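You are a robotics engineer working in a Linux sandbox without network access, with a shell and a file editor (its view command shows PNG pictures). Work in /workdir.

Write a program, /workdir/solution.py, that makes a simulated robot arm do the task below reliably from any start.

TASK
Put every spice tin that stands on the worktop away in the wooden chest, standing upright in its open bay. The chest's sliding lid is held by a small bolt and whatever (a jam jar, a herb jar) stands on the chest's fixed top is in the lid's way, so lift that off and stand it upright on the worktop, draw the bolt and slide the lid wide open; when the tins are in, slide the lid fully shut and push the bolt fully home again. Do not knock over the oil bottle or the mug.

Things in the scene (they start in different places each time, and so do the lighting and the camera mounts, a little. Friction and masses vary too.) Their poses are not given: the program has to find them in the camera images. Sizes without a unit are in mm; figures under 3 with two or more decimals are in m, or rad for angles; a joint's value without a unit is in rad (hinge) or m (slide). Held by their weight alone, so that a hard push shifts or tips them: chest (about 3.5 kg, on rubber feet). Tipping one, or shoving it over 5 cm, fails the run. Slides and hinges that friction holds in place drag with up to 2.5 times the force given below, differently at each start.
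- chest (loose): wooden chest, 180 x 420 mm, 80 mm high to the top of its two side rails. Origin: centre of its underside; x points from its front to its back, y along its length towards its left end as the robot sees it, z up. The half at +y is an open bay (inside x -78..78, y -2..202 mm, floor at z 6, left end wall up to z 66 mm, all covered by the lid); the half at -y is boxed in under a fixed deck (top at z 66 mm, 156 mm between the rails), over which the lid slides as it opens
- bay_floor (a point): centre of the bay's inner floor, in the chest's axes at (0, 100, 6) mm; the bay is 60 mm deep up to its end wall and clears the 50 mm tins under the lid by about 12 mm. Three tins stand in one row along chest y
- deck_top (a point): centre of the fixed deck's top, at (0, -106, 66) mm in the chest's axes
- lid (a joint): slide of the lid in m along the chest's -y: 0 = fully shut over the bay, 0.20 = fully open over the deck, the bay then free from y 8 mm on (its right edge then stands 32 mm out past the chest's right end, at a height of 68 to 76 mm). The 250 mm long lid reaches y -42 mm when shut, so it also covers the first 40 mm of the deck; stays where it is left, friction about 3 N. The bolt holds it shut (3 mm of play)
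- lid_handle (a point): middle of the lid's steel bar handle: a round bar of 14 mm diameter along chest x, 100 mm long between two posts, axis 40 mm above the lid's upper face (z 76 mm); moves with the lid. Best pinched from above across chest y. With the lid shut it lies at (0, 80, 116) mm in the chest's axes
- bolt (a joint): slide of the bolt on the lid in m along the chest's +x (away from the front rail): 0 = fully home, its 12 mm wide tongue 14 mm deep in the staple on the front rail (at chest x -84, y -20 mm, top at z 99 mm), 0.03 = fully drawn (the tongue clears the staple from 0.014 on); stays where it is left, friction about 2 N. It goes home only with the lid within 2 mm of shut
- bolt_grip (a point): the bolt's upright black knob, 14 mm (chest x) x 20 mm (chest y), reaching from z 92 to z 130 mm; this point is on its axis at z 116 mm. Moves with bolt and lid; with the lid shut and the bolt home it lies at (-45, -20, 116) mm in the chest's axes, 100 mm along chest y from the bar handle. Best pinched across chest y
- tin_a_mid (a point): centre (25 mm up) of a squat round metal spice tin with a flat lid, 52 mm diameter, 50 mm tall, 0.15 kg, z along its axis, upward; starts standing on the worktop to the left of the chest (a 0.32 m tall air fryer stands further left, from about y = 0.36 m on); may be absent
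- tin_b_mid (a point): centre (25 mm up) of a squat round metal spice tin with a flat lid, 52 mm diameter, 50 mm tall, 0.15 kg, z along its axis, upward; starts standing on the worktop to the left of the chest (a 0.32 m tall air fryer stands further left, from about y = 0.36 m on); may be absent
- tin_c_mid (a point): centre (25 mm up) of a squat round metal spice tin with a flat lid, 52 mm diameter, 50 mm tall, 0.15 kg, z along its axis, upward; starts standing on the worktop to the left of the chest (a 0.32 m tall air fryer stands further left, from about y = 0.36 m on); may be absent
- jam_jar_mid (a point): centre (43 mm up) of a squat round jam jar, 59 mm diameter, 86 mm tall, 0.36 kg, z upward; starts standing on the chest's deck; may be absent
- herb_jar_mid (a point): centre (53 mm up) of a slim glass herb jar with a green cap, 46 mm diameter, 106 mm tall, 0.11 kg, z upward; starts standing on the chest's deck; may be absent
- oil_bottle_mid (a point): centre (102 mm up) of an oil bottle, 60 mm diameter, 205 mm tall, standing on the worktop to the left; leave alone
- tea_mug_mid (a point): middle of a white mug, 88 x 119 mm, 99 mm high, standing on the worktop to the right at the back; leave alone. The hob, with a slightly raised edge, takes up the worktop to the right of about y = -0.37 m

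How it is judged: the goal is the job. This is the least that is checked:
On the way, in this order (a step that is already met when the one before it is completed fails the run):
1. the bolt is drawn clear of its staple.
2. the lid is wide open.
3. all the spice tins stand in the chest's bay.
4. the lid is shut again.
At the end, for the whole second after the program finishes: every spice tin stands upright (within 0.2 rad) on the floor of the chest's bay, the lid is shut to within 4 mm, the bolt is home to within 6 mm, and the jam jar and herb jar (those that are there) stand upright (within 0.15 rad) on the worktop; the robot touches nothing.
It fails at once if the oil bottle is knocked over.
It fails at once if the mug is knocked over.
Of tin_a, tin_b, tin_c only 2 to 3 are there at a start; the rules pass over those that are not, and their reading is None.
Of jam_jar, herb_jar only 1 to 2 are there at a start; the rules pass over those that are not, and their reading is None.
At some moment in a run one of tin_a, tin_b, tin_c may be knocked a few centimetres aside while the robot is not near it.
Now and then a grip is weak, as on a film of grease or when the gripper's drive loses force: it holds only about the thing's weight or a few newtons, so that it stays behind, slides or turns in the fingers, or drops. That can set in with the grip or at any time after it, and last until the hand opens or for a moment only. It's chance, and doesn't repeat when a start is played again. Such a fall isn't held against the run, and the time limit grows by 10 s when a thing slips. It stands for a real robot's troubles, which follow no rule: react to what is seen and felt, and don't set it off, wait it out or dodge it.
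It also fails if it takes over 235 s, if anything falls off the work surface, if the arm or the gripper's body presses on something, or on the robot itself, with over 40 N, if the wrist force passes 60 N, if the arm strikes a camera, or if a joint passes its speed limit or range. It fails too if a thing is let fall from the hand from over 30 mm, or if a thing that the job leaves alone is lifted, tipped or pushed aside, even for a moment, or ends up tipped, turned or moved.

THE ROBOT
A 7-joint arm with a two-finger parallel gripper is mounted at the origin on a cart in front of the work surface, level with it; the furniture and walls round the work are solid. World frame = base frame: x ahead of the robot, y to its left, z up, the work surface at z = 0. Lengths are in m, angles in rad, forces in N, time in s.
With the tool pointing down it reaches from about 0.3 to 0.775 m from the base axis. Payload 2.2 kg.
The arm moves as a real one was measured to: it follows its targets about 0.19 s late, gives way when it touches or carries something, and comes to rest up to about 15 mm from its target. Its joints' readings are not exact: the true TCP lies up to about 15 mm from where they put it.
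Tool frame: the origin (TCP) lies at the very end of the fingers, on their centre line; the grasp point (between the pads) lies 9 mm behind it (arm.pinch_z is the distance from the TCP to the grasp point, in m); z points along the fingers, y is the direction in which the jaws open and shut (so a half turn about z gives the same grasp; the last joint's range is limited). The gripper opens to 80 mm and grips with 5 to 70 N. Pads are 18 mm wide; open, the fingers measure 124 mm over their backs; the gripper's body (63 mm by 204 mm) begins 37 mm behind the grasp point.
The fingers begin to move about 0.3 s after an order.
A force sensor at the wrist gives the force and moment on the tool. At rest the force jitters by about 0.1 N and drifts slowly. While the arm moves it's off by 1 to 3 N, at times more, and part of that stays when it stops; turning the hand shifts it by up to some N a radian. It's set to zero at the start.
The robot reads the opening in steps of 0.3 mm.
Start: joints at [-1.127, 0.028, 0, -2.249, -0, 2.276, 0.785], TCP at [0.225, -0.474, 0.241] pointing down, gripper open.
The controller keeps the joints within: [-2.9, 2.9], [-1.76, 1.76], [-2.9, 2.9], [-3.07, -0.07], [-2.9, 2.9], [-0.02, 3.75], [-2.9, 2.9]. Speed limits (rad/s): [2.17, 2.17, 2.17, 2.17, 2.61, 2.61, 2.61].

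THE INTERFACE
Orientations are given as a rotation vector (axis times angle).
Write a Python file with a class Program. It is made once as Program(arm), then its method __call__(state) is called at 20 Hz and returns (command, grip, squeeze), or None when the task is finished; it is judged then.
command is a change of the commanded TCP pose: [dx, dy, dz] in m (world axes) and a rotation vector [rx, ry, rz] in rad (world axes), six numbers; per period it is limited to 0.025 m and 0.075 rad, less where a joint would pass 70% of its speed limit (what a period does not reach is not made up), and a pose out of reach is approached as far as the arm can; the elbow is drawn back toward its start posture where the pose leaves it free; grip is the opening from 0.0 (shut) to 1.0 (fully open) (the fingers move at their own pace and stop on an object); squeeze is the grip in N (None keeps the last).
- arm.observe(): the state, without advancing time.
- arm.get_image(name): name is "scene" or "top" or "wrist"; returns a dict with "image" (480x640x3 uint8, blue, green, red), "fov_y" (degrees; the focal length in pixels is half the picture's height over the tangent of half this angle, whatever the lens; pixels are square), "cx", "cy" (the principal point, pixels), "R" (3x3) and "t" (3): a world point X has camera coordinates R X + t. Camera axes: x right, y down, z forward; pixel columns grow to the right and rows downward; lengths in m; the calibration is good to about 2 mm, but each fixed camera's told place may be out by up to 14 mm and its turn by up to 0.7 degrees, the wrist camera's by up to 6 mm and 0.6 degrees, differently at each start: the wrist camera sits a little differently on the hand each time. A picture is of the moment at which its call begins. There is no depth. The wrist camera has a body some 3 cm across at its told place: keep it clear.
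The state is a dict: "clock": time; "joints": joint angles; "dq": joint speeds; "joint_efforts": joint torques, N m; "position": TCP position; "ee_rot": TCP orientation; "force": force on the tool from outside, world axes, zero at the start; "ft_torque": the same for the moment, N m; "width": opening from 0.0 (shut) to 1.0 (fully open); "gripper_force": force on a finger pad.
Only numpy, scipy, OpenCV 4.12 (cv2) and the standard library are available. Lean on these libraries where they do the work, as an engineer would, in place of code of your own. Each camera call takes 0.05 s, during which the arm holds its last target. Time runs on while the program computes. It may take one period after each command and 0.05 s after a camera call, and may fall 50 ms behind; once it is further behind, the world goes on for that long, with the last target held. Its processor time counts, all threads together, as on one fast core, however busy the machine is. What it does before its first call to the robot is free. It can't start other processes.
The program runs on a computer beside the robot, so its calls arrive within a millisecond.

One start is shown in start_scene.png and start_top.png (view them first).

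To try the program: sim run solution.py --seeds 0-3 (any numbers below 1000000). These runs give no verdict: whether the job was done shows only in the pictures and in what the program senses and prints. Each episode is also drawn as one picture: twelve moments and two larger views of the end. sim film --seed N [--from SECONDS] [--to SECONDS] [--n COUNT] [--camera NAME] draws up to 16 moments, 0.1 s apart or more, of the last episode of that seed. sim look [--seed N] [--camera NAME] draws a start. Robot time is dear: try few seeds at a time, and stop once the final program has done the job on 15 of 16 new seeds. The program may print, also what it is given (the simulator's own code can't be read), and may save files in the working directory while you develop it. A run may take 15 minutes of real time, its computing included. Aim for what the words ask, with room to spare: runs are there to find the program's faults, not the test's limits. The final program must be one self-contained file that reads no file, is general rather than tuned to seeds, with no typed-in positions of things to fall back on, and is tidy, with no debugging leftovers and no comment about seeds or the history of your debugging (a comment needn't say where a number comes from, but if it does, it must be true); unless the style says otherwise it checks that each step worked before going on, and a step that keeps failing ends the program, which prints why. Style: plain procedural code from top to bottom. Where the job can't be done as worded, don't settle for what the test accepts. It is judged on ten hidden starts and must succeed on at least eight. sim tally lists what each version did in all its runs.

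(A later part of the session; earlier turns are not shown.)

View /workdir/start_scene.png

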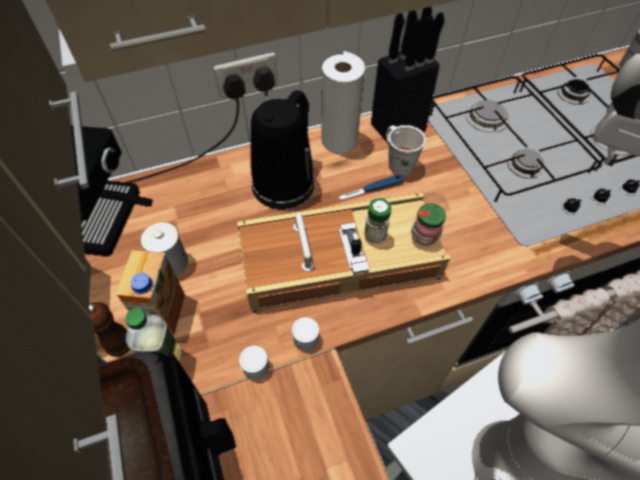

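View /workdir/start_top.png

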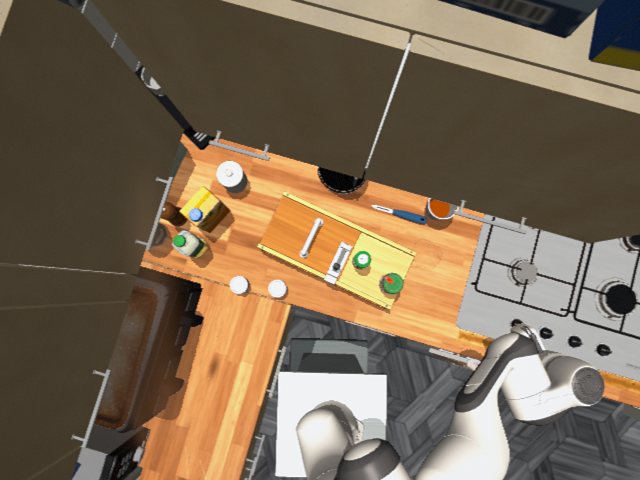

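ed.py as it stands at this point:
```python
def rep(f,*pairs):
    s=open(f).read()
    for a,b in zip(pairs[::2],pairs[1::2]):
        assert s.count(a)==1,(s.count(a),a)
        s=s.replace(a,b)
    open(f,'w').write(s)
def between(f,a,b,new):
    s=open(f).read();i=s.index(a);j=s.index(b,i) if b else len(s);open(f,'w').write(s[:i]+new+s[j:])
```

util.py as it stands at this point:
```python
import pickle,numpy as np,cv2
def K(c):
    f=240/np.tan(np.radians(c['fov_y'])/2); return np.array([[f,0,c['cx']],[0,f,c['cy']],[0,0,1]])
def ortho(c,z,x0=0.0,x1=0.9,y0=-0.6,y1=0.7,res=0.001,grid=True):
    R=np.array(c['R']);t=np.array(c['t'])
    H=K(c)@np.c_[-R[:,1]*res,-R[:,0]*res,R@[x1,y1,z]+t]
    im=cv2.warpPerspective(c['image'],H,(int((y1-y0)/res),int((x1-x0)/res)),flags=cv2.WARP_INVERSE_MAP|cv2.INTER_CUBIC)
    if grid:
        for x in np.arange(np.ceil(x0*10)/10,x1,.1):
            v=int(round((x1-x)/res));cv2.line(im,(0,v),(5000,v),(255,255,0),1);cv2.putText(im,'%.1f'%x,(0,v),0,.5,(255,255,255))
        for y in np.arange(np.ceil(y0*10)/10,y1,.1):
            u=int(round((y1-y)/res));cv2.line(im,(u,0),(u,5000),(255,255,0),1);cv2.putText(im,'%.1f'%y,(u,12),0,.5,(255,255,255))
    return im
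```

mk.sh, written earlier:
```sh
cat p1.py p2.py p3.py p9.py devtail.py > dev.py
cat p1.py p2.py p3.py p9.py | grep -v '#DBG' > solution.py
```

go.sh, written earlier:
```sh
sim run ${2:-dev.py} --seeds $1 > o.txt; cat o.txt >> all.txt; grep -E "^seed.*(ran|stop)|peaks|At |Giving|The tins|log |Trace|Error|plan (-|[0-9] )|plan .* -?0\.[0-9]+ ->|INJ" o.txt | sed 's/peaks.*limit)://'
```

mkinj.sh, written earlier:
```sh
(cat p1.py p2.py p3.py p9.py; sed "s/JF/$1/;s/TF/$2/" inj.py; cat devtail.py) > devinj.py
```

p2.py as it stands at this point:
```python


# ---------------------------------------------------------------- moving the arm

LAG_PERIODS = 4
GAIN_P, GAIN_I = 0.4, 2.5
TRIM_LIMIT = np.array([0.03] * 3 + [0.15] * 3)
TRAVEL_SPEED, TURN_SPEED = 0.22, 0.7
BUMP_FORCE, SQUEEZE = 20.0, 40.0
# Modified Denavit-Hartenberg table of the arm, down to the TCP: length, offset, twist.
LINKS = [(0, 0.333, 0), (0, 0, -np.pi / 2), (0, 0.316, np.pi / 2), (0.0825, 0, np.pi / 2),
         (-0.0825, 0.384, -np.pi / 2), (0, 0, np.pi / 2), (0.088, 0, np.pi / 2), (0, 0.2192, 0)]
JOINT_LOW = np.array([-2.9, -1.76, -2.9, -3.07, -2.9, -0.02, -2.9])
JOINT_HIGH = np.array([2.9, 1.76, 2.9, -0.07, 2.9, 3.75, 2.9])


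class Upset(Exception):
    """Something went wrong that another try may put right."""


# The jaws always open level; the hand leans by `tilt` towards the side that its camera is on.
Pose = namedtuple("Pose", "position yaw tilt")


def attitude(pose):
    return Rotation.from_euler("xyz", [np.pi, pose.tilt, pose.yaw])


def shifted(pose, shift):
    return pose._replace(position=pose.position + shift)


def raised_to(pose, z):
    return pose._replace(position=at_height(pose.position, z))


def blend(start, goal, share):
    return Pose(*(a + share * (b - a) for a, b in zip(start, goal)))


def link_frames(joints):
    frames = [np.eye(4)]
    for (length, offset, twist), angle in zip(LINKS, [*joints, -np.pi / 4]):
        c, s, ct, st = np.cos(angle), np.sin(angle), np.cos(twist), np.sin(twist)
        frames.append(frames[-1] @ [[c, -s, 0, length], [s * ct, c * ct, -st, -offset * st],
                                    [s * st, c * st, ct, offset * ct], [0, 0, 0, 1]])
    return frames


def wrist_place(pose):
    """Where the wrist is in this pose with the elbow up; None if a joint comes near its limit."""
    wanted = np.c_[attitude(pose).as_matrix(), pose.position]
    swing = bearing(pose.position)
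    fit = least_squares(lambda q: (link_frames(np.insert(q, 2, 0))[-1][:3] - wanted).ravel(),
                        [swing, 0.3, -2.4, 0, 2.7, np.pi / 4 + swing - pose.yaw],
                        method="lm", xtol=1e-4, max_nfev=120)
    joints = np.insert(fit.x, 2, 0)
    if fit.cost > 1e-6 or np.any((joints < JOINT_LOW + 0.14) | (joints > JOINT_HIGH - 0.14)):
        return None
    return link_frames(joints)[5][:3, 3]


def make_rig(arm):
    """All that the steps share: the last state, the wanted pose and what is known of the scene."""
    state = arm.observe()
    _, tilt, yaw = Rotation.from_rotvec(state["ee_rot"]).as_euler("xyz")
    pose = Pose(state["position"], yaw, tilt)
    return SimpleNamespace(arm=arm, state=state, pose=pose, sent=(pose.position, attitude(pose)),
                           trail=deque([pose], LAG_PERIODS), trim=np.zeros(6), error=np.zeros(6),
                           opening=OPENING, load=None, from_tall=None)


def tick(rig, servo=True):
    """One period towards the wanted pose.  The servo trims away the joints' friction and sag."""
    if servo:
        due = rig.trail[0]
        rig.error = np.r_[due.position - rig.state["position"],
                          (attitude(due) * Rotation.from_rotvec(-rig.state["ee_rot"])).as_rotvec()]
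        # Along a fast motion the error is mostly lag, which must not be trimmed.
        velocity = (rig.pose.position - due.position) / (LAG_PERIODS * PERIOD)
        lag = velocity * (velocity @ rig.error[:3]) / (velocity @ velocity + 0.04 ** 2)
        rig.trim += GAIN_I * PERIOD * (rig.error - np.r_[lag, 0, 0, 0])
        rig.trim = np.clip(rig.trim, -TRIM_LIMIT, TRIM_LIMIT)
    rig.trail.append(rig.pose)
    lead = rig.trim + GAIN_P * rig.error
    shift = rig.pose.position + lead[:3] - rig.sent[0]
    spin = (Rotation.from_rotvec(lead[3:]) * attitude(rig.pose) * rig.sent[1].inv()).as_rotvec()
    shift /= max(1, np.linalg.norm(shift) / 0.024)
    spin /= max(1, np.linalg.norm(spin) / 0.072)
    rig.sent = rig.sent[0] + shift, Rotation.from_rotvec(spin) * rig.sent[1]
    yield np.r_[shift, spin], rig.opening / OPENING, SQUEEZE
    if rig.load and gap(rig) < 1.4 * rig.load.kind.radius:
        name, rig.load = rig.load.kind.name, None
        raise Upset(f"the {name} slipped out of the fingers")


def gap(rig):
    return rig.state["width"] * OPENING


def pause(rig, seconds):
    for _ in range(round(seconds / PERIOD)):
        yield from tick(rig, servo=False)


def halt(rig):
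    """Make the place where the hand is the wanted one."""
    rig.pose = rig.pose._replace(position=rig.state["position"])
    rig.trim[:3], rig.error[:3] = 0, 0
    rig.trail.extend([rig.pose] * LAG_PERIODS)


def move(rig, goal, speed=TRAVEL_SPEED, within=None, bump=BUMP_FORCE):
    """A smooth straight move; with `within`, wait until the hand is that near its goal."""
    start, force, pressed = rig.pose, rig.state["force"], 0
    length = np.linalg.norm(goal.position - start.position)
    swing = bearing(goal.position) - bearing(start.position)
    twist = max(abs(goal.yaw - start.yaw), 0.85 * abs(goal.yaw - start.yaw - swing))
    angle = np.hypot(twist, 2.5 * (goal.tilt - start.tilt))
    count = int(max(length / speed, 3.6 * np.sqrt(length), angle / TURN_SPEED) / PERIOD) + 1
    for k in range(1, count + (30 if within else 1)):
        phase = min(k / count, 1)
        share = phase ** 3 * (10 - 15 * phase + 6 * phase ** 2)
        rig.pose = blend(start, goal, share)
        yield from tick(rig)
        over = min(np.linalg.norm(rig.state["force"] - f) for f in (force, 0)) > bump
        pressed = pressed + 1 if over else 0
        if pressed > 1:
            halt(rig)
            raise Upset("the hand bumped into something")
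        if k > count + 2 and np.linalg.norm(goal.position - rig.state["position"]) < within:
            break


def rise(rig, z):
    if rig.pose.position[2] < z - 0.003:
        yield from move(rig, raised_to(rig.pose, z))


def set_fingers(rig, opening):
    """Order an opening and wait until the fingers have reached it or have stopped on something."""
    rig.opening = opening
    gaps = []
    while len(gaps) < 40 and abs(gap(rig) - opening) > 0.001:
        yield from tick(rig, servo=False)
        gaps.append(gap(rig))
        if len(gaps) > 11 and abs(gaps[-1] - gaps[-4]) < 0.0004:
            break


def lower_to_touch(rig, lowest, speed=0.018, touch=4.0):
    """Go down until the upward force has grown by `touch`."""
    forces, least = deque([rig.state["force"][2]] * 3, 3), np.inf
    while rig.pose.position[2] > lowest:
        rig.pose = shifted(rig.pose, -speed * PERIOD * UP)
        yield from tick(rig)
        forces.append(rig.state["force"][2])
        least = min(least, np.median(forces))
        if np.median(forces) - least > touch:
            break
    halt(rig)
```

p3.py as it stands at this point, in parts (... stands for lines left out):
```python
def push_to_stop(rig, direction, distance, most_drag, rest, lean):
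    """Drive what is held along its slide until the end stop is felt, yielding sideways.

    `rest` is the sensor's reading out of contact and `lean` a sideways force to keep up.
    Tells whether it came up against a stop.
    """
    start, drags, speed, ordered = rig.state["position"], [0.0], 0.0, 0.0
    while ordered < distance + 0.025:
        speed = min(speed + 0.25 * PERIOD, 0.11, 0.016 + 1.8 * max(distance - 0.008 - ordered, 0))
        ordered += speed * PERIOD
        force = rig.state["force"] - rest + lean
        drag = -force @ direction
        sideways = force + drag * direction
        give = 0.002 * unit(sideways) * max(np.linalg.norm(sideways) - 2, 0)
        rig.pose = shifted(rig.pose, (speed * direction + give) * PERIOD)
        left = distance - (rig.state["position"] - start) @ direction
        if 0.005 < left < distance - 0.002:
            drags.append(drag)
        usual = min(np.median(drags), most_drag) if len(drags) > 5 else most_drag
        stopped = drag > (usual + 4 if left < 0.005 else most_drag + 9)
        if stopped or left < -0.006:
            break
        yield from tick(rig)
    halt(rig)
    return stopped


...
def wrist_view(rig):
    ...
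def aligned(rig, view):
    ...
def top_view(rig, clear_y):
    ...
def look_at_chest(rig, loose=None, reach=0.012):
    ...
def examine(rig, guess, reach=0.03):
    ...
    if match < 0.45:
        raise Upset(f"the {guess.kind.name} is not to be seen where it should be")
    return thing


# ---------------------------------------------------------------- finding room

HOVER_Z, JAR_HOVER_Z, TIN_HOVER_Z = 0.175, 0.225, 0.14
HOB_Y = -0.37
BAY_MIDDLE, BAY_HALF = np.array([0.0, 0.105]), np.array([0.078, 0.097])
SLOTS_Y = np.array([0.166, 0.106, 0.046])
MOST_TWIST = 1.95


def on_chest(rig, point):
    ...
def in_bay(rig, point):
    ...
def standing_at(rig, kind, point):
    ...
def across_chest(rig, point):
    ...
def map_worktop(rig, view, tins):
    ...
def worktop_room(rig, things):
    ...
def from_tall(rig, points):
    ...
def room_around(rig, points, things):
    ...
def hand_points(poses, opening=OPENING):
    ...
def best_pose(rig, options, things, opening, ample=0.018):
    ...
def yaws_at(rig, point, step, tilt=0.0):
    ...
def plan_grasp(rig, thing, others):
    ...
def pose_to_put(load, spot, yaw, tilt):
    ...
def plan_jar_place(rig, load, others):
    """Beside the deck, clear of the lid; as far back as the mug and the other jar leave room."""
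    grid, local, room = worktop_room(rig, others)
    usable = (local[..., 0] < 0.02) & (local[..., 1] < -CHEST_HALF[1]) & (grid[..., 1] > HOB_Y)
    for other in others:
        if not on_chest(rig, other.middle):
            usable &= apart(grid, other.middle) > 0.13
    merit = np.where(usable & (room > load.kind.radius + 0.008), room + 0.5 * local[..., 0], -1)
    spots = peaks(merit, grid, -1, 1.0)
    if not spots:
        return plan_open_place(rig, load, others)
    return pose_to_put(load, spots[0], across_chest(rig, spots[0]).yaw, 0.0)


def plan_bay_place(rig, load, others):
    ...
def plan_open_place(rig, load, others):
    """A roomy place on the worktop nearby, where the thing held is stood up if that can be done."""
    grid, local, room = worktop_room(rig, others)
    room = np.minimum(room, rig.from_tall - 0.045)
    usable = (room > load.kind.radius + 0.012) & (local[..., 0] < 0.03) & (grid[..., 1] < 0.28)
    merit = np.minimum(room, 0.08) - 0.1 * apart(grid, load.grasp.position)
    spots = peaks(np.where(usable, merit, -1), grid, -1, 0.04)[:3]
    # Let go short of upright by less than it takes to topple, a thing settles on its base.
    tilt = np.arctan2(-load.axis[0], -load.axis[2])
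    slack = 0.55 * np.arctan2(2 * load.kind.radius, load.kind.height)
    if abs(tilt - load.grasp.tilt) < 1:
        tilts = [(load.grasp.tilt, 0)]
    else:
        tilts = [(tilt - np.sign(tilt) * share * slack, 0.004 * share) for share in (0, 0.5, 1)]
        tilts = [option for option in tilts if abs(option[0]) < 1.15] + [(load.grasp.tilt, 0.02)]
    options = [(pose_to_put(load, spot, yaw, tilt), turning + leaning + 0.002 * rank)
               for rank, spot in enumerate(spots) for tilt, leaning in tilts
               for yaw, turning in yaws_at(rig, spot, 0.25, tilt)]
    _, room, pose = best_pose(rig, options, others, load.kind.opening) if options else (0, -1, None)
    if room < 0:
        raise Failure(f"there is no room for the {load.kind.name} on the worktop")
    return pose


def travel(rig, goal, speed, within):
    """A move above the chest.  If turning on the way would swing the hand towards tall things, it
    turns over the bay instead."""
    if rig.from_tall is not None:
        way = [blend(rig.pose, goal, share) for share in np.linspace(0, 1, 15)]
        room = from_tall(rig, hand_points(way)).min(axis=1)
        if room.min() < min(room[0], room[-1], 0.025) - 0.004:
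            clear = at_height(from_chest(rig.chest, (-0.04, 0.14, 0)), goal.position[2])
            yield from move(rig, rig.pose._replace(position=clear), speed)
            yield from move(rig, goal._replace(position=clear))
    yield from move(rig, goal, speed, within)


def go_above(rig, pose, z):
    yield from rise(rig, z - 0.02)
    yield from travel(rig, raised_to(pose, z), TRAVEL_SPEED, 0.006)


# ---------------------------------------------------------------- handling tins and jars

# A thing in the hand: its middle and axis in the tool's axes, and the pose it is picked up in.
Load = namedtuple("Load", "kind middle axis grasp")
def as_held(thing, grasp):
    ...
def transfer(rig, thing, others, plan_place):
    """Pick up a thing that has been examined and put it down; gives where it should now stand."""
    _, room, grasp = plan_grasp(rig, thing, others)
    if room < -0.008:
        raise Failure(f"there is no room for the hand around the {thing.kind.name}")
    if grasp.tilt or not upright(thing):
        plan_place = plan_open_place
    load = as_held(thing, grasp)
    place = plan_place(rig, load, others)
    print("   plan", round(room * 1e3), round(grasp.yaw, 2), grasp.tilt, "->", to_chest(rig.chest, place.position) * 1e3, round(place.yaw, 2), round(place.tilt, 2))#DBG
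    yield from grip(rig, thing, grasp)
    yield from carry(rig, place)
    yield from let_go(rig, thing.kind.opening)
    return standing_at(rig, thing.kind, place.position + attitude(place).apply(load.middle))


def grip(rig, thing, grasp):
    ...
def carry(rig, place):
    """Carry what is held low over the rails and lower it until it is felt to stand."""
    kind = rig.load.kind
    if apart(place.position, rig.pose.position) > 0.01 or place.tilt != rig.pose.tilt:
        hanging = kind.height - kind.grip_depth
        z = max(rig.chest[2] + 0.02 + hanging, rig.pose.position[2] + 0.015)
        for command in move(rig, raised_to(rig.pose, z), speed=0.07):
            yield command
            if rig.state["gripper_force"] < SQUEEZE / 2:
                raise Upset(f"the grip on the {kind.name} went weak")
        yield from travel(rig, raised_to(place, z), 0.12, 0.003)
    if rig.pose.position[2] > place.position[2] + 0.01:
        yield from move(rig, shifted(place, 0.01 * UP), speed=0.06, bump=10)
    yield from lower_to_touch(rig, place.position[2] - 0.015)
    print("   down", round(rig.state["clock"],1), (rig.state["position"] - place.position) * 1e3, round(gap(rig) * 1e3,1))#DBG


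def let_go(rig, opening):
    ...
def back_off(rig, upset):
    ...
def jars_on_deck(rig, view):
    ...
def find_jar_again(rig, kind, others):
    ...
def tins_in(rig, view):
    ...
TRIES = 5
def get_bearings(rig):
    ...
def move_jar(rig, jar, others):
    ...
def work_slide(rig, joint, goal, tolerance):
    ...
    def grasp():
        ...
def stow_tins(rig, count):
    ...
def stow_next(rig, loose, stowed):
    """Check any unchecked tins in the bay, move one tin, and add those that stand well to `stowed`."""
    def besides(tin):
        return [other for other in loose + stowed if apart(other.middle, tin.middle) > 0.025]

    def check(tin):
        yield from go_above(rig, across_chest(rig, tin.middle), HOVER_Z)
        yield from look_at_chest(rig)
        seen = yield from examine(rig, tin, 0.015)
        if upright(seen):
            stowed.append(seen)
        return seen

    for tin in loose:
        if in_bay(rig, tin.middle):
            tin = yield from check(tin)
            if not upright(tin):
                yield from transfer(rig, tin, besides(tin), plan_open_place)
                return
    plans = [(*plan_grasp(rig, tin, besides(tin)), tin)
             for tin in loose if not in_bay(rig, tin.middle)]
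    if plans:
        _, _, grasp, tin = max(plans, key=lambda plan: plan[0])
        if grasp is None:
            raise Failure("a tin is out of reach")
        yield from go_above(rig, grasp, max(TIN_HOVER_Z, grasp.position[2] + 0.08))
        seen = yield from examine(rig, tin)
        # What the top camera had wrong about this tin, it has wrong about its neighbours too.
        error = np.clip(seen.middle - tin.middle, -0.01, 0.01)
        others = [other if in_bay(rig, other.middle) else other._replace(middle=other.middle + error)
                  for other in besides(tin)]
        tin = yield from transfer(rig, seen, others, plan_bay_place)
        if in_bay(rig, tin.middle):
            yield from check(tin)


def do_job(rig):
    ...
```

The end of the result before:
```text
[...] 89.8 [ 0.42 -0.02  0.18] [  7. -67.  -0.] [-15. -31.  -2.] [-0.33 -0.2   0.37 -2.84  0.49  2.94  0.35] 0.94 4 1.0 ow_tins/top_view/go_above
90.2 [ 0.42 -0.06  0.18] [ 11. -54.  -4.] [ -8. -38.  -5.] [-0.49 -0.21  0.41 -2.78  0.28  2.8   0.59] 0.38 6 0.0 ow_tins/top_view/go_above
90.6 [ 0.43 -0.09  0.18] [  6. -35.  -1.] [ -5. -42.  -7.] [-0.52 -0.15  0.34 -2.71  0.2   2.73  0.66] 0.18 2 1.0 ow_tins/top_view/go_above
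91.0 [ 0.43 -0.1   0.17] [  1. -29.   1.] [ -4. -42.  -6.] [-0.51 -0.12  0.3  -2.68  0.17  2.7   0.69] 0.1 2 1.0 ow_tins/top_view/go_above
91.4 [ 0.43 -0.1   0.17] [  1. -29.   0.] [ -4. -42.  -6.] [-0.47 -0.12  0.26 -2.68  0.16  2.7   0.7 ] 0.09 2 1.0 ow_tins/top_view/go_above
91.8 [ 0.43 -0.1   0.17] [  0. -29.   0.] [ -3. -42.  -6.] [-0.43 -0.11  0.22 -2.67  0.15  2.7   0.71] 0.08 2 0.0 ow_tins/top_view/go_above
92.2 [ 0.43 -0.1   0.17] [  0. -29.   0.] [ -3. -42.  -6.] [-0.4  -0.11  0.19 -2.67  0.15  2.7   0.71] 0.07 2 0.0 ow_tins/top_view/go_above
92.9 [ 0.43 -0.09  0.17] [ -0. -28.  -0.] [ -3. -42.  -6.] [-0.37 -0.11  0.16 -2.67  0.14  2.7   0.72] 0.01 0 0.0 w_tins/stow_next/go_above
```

```bash
cd /workdir; python3 - <<'E'
from ed import *
rep('p2.py','[0.03] * 3 + [0.15] * 3','[0.12] * 3 + [0.6] * 3',
'''"""One period towards the wanted pose.  The servo trims away the joints' friction and sag."""''','''"""One period towards the wanted pose.  The servo trims away the joints' friction and sag, and
    any part of a command that the controller has dropped."""''',
'''def halt(rig):
    """Make the place where the hand is the wanted one."""''','''def halt(rig, trim):
    """Stop pressing: stay where the hand is, with the trim that it had before the contact."""''',
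'rig.trim[:3], rig.error[:3] = 0, 0','rig.trim, rig.error = trim, np.zeros(6)',
'''        rig.trim += GAIN_I * PERIOD * (rig.error - np.r_[lag, 0, 0, 0])
        rig.trim = np.clip(rig.trim, -TRIM_LIMIT, TRIM_LIMIT)''','''        change = GAIN_I * PERIOD * (rig.error - np.r_[lag, 0, 0, 0])
        rig.trim = np.clip(rig.trim + change, -TRIM_LIMIT, TRIM_LIMIT)''',
'start, force, pressed = rig.pose, rig.state["force"], 0','start, trim, force, pressed = rig.pose, rig.trim, rig.state["force"], 0',
'''            halt(rig)
''','''            halt(rig, trim)
''','''            break
    halt(rig)
''','''            break
    halt(rig, np.r_[rig.trim[:2], trim[2], rig.trim[3:]])
''','forces, least = deque([rig.state["force"][2]] * 3, 3), np.inf','forces, least, trim = deque([rig.state["force"][2]] * 3, 3), np.inf, rig.trim')
rep('p3.py','''    halt(rig)
''','''    halt(rig, trim)
''','start, drags, speed, ordered = rig.state["position"], [0.0]','start, trim, drags, speed, ordered = rig.state["position"], rig.trim, [0.0]',
'rig.from_tall - 0.045','rig.from_tall - 0.07',
'''    yield from let_go(rig, thing.kind.opening)
''','''    yield from let_go(rig, thing.kind.opening)
    if not upright(thing):
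        # Travelling with the hand leaning far over would pass the wrist's singularity.
        yield from move(rig, rig.pose._replace(tilt=0.0))
''','''        raise Failure(f"there is no room for the hand around the {thing.kind.name}")''','''        rig.hemmed_in = thing.middle
        raise Upset(f"there is no room for the hand around the {thing.kind.name}")''',
'''        _, _, grasp, tin = max(plans, key=lambda plan: plan[0])
''','''        # A tin found hemmed in waits until its neighbours have gone.
        plans = [plan for plan in plans if apart(plan[3].middle, rig.hemmed_in) > 0.025] or plans
        _, _, grasp, tin = max(plans, key=lambda plan: plan[0])
''')
rep('p2.py','from_tall=None)','from_tall=None, hemmed_in=np.zeros(3))')
E
sh mk.sh; sh mkinj.sh 0.75 "[0.12]"; sh go.sh 13,15,17 devinj.py; grep -E "^seed|jar [0-9]|tin [0-9]|tins|plan" o.txt
```

```text
seed 13: stopped at 18.15 s: the arm or the gripper's body pressed on something with over 40 N (arm wrist2 on wall_unit_right_c0) (18.15 s, 0.28 s of it while the program computed)
   {'wrist_N': 2.2, 'joint_speed': 0.51}
    INJ 9.3
    At 10 s the herb jar slipped out of the fingers; trying again.
seed 15: stopped at 19.83 s: the arm or the gripper's body pressed on something with over 40 N (arm wrist2 on wall_unit_right_c0) (19.83 s, 0.27 s of it while the program computed)
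   {'wrist_N': 4.23, 'joint_speed': 0.69}
    INJ 9.6
    At 10 s the jam jar slipped out of the fingers; trying again.
seed 17: stopped at 17.14 s: the arm or the gripper's body pressed on something with over 40 N (arm wrist2 on wall_unit_right_c0) (17.14 s, 0.25 s of it while the program computed)
   {'wrist_N': 3.04, 'joint_speed': 0.49}
    INJ 9.0
    At 10 s the herb jar slipped out of the fingers; trying again.
seed 13: stopped at 18.15 s: the arm or the gripper's body pressed on something with over 40 N (arm wrist2 on wall_unit_right_c0) (18.15 s, 0.28 s of it while the program computed)
       herb jar 4.1 [ 2.2 -2.   4.6] [-30.3 -78.6 123.6] [0. 0. 1.] [0.98]
       plan 34 -1.98 0 -> [  19.7 -316.2   72. ] -1.98 0.0
seed 15: stopped at 19.83 s: the arm or the gripper's body pressed on something with over 40 N (arm wrist2 on wall_unit_right_c0) (19.83 s, 0.27 s of it while the program computed)
       jam jar 4.1 [-1.4 -2.8 -0.1] [ -18.9 -165.2  108.9] [0. 0. 1.] [0.92]
       plan 36 -1.97 0 -> [  18.5 -320.2   50. ] -1.97 0.0
seed 17: stopped at 17.14 s: the arm or the gripper's body pressed on something with over 40 N (arm wrist2 on wall_unit_right_c0) (17.14 s, 0.25 s of it while the program computed)
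       herb jar 4.2 [-0.5 -1.   1.7] [ -41.8 -174.8  120.7] [0. 0. 1.] [1.0]
       plan 60 -1.95 0 -> [  18.4 -317.6   72. ] -1.95 0.0
seed 13 drawn, picture: /workdir/pics/film_43_13.png
seed 15 drawn, picture: /workdir/pics/film_43_15.png
seed 17 drawn, picture: /workdir/pics/film_43_17.png
```

```bash
cd /workdir; sim film --seed 17 --from 8.9 --to 17.1 --n 8 --camera top; sim film --seed 15 --from 9.5 --to 19.8 --n 8 --camera top;  sim film --seed 13 --from 9.2 --to 18.1 --n 8 --camera top; python3 - <<'E'
from util import *
import glob,os
fs=sorted(glob.glob('pics/*.png'),key=os.path.getmtime)[-3:]
cv2.imwrite('a.png',np.vstack([cv2.imread(f) for f in fs]))
d=pickle.load(open('data/s1.pkl','rb'))
cv2.imwrite('b.png',np.vstack([cv2.resize(cv2.convertScaleAbs(d['scene']['image'][:150],alpha=1.5),None,fx=2,fy=2),cv2.resize(d['top']['image'][100:300],None,fx=2,fy=2)]))
E
```

View /workdir/a.png

View /workdir/b.png

```text
picture: /workdir/pics/part_0_17.png
picture: /workdir/pics/part_1_15.png
picture: /workdir/pics/part_2_13.png
```

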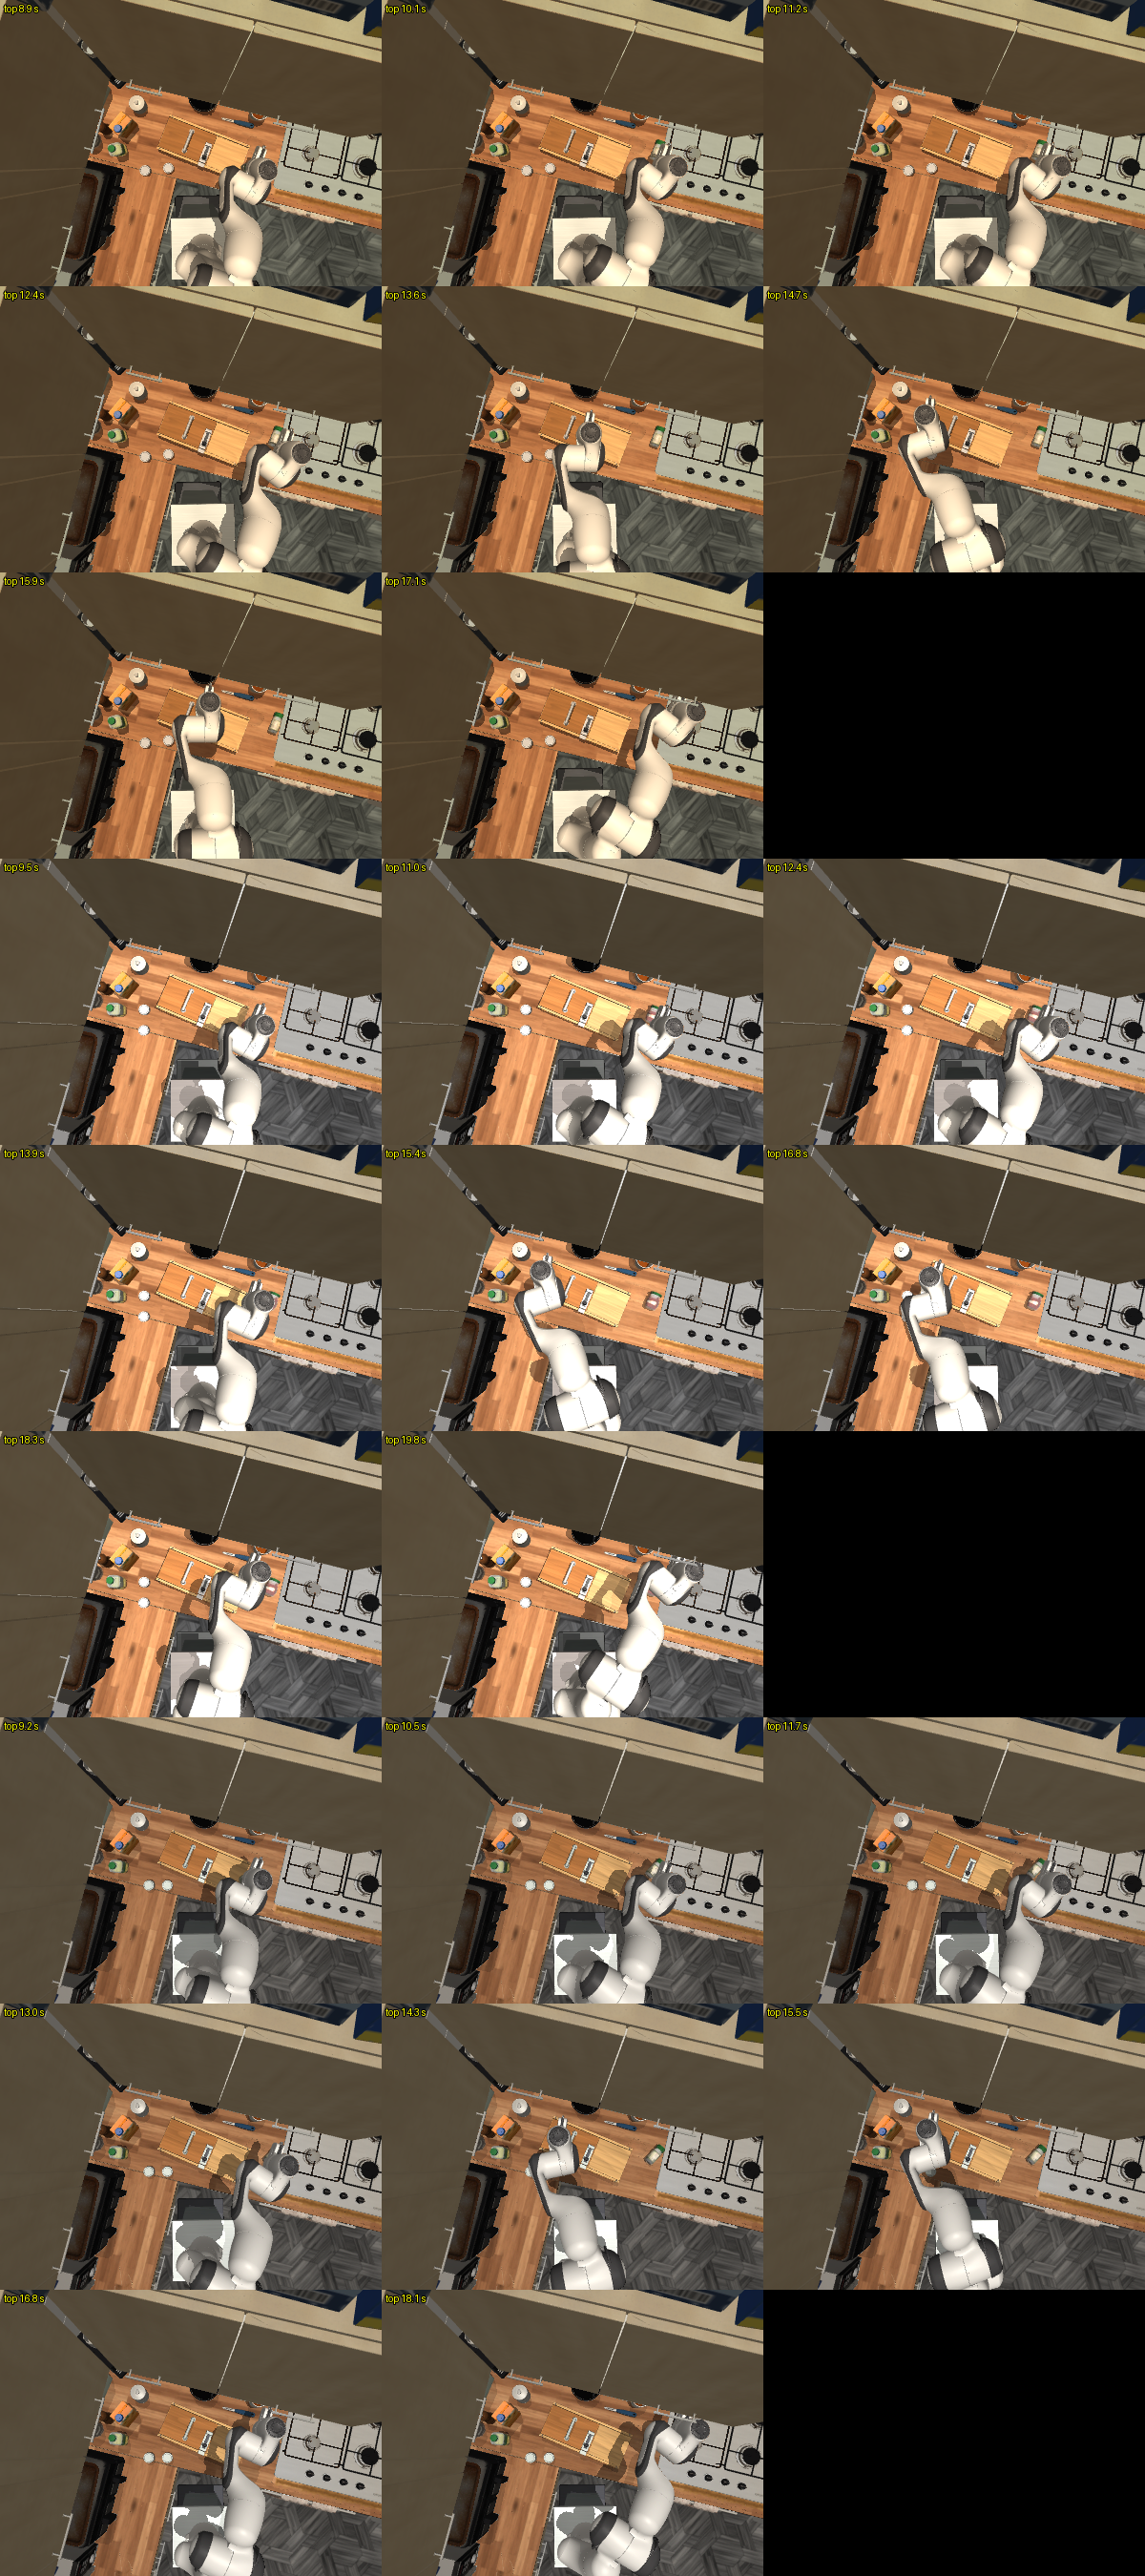

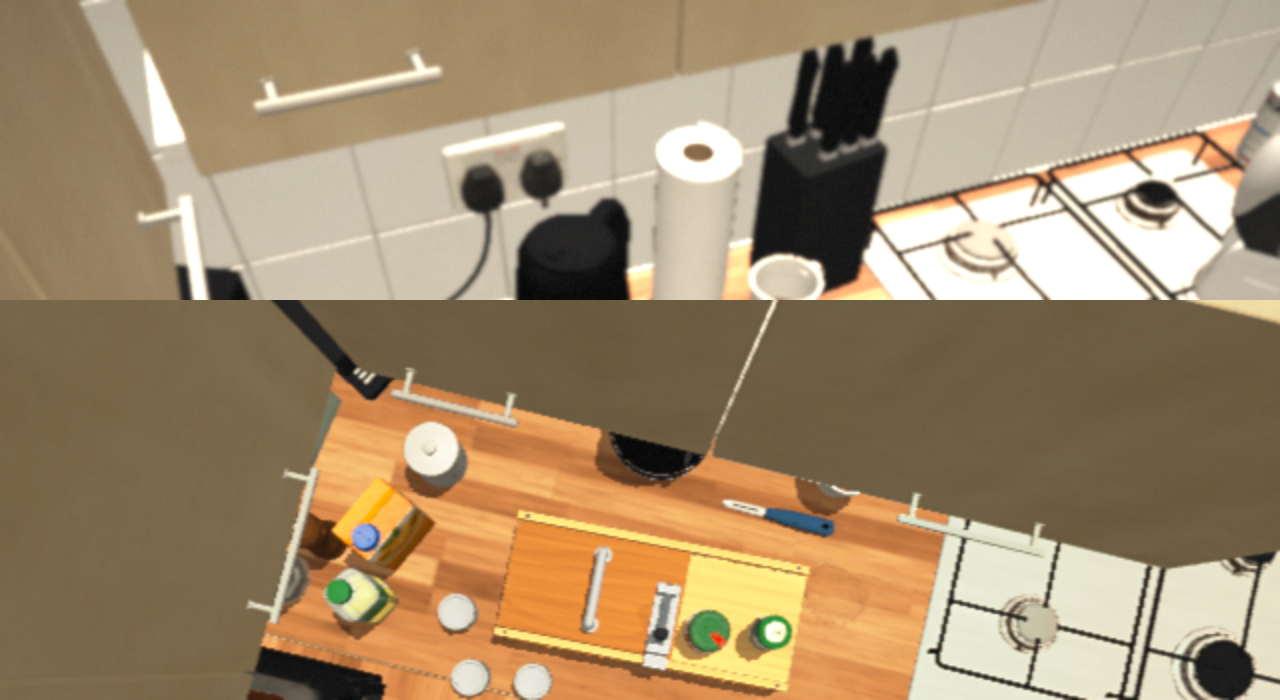

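```bash
cd /workdir; python3 - <<'E'
from util import *
d=pickle.load(open('data/s1.pkl','rb'))
P=[K(d[n])@np.c_[d[n]['R'],d[n]['t']] for n in('top','scene')]
X=cv2.triangulatePoints(P[0],P[1],np.array((357,177.)),np.array((341,37.)));print((X[:3]/X[3]).ravel())
from ed import *
between('p2.py','def rise','def set_fingers','')
rep('p3.py','''def go_above(rig, pose, z):
    yield from rise(rig, z - 0.02)
    yield from travel(rig, raised_to(pose, z), TRAVEL_SPEED, 0.006)
''','''def with_headroom(pose):
    """None if the hand may rise freely here, or else the nearest place where it may."""
    reach = np.hypot(*pose.position[:2])
    if pose.position[1] > 0 or reach < HEADROOM_REACH + 0.01:
        return None
    return pose._replace(position=at_height(pose.position * HEADROOM_REACH / reach, LOW_HOVER_Z))


def rise(rig, z):
    nearer = with_headroom(rig.pose)
    if nearer and z > LOW_HOVER_Z:
        yield from rise(rig, LOW_HOVER_Z)
        yield from move(rig, nearer)
    if rig.pose.position[2] < z - 0.003:
        yield from move(rig, raised_to(rig.pose, z))


def go_above(rig, pose, z):
    yield from rise(rig, z - 0.02)
    nearer = with_headroom(pose)
    if nearer and z > LOW_HOVER_Z:
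        yield from travel(rig, raised_to(nearer, z), TRAVEL_SPEED, None)
        yield from move(rig, nearer)
        z = LOW_HOVER_Z
    yield from travel(rig, raised_to(pose, z), TRAVEL_SPEED, 0.006)
''','''HOVER_Z, JAR_HOVER_Z, TIN_HOVER_Z = 0.175, 0.225, 0.14
''','''LOW_HOVER_Z, HOVER_Z, JAR_HOVER_Z = 0.135, 0.175, 0.225
HEADROOM_REACH = 0.57  # farther out on the right, the wrist must stay below the wall cupboards
''','max(TIN_HOVER_Z,','max(LOW_HOVER_Z,',
'''    for other in others:
        if not on_chest''','''    usable &= apart(grid, np.zeros(2)) < HEADROOM_REACH
    for other in others:
        if not on_chest''','hanging = kind.height - kind.grip_depth','''standing = attitude(rig.pose).apply(rig.load.axis)[2] > 0.5
        hanging = kind.height - kind.grip_depth if standing else kind.radius''','raised_to(place, z), 0.12, 0.003)','raised_to(place, z), 0.12,\n                          0.003 if in_bay(rig, place.position) else 0.008)',
'''        if room.min() < min(room[0], room[-1], 0.025) - 0.004:''','''        on_left = min(rig.pose.position[1], goal.position[1]) > -0.2
        if on_left and room.min() < min(room[0], room[-1], 0.025) - 0.004:''')
E
sh mk.sh; sh mkinj.sh 0.75 "[0.12]"; sh go.sh 13,15,17 devinj.py; grep -E "^seed|jar [0-9]|tin [0-9]|tins|plan" o.txt
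```

```text
[ 0.61531488 -0.03471055  0.48645951]
seed 13: ran (63.51 s, 1.11 s of it while the program computed)
   {'wrist_N': 1.78, 'joint_speed': 0.51}
    INJ 9.3
    At 10 s the herb jar slipped out of the fingers; trying again.
    At 20 s there is no room for the hand around the herb jar; trying again.
    At 32 s there is no room for the hand around the herb jar; trying again.
    At 43 s there is no room for the hand around the herb jar; trying again.
    At 55 s there is no room for the hand around the herb jar; trying again.
    Giving up at 62 s: the herb jar could not be stood on the worktop
    log 771619
seed 15: ran (60.95 s, 0.95 s of it while the program computed)
   {'wrist_N': 4.23, 'joint_speed': 0.51}
    INJ 9.6
    At 10 s the jam jar slipped out of the fingers; trying again.
    At 20 s there is no room for the hand around the jam jar; trying again.
    At 31 s there is no room for the hand around the jam jar; trying again.
    At 42 s there is no room for the hand around the jam jar; trying again.
    At 53 s there is no room for the hand around the jam jar; trying again.
    Giving up at 60 s: the jam jar could not be stood on the worktop
    log 653386
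seed 17: ran (113.1 s, 1.65 s of it while the program computed)
   {'wrist_N': 17.73, 'joint_speed': 0.6}
    INJ 9.0
    At 10 s the herb jar slipped out of the fingers; trying again.
       plan 6 2.81 0 -> [  26.5 -310.4   14.2] -1.95 0
    At 29 s the hand bumped into something; trying again.
       plan 6 2.8 0 -> [  26.5 -310.4   14.2] -1.95 0
    At 53 s the hand bumped into something; trying again.
       plan 6 2.81 0 -> [  26.5 -310.4   14.2] -1.95 0
    At 78 s the hand bumped into something; trying again.
       plan 6 2.8 0 -> [  26.5 -310.4   14.2] -1.95 0
    At 102 s the hand bumped into something; trying again.
    Giving up at 112 s: the herb jar could not be stood on the worktop
    log 722678
seed 13: ran (63.51 s, 1.11 s of it while the program computed)
       herb jar 4.1 [ 2.2 -2.   4.6] [-30.3 -78.6 123.6] [0. 0. 1.] [0.98]
       plan 34 -1.98 0 -> [  19.7 -316.2   72. ] -1.98 0.0
       herb jar 19.8 [ 26.7 -46.  -20. ] [ 176.7 -370.5   33. ] [-0.7  0.7  0. ] [0.18, 0.62]
       herb jar 31.6 [ 26.7 -46.  -20.1] [ 176.7 -370.4   32.9] [-0.7  0.7  0. ] [0.18, 0.62]
       herb jar 43.4 [ 26.7 -46.  -20. ] [ 176.7 -370.5   33. ] [-0.7  0.7  0. ] [0.18, 0.62]
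       herb jar 55.2 [ 26.7 -46.  -20. ] [ 176.7 -370.5   33. ] [-0.7  0.7  0. ] [0.18, 0.62]
seed 15: ran (60.95 s, 0.95 s of it while the program computed)
       jam jar 4.1 [-1.4 -2.8 -0.1] [ -18.9 -165.2  108.9] [0. 0. 1.] [0.92]
       plan 36 -1.97 0 -> [  18.5 -320.2   50. ] -1.97 0.0
       jam jar 20.3 [ 36.  -15.  -31.2] [ 172.7 -324.9   11.8] [-0.9  0.4  0. ] [0.13, 0.56]
       jam jar 31.3 [ 36.  -15.  -31.2] [ 172.7 -325.    11.8] [-0.9  0.4  0. ] [0.13, 0.56]
       jam jar 42.4 [ 36.  -15.  -31.2] [ 172.7 -324.9   11.8] [-0.9  0.4  0. ] [0.13, 0.56]
       jam jar 53.4 [ 36.  -15.  -31.2] [ 172.7 -325.    11.8] [-0.9  0.4  0. ] [0.13, 0.56]
seed 17: ran (113.1 s, 1.65 s of it while the program computed)
       herb jar 4.2 [-0.5 -1.   1.7] [ -41.9 -174.8  120.7] [0. 0. 1.] [1.0]
       plan 60 -1.95 0 -> [  18.4 -317.6   72. ] -1.95 0.0
       herb jar 19.6 [-40.1  -1.7 -24.3] [ 111.5 -350.9   28.7] [ 0.9 -0.3  0. ] [0.18, 0.91]
       plan 6 2.81 0 -> [  26.5 -310.4   14.2] -1.95 0
       herb jar 43.9 [-40.2  -1.8 -23.9] [ 111.4 -351.1   29.1] [ 0.9 -0.3  0. ] [0.21, 0.89]
       plan 6 2.8 0 -> [  26.5 -310.4   14.2] -1.95 0
       herb jar 68.1 [-42.5  -0.1 -22.8] [ 111.2 -351.5   30.2] [ 0.9 -0.3  0. ] [0.18, 0.92]
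       plan 6 2.81 0 -> [  26.5 -310.4   14.2] -1.95 0
       herb jar 92.4 [-40.2  -1.8 -23.8] [ 111.4 -351.1   29.2] [ 0.9 -0.3  0. ] [0.21, 0.9]
       plan 6 2.8 0 -> [  26.5 -310.4   14.2] -1.95 0
seed 13 drawn, picture: /workdir/pics/film_46_13.png
seed 15 drawn, picture: /workdir/pics/film_46_15.png
seed 17 drawn, picture: /workdir/pics/film_46_17.png
```

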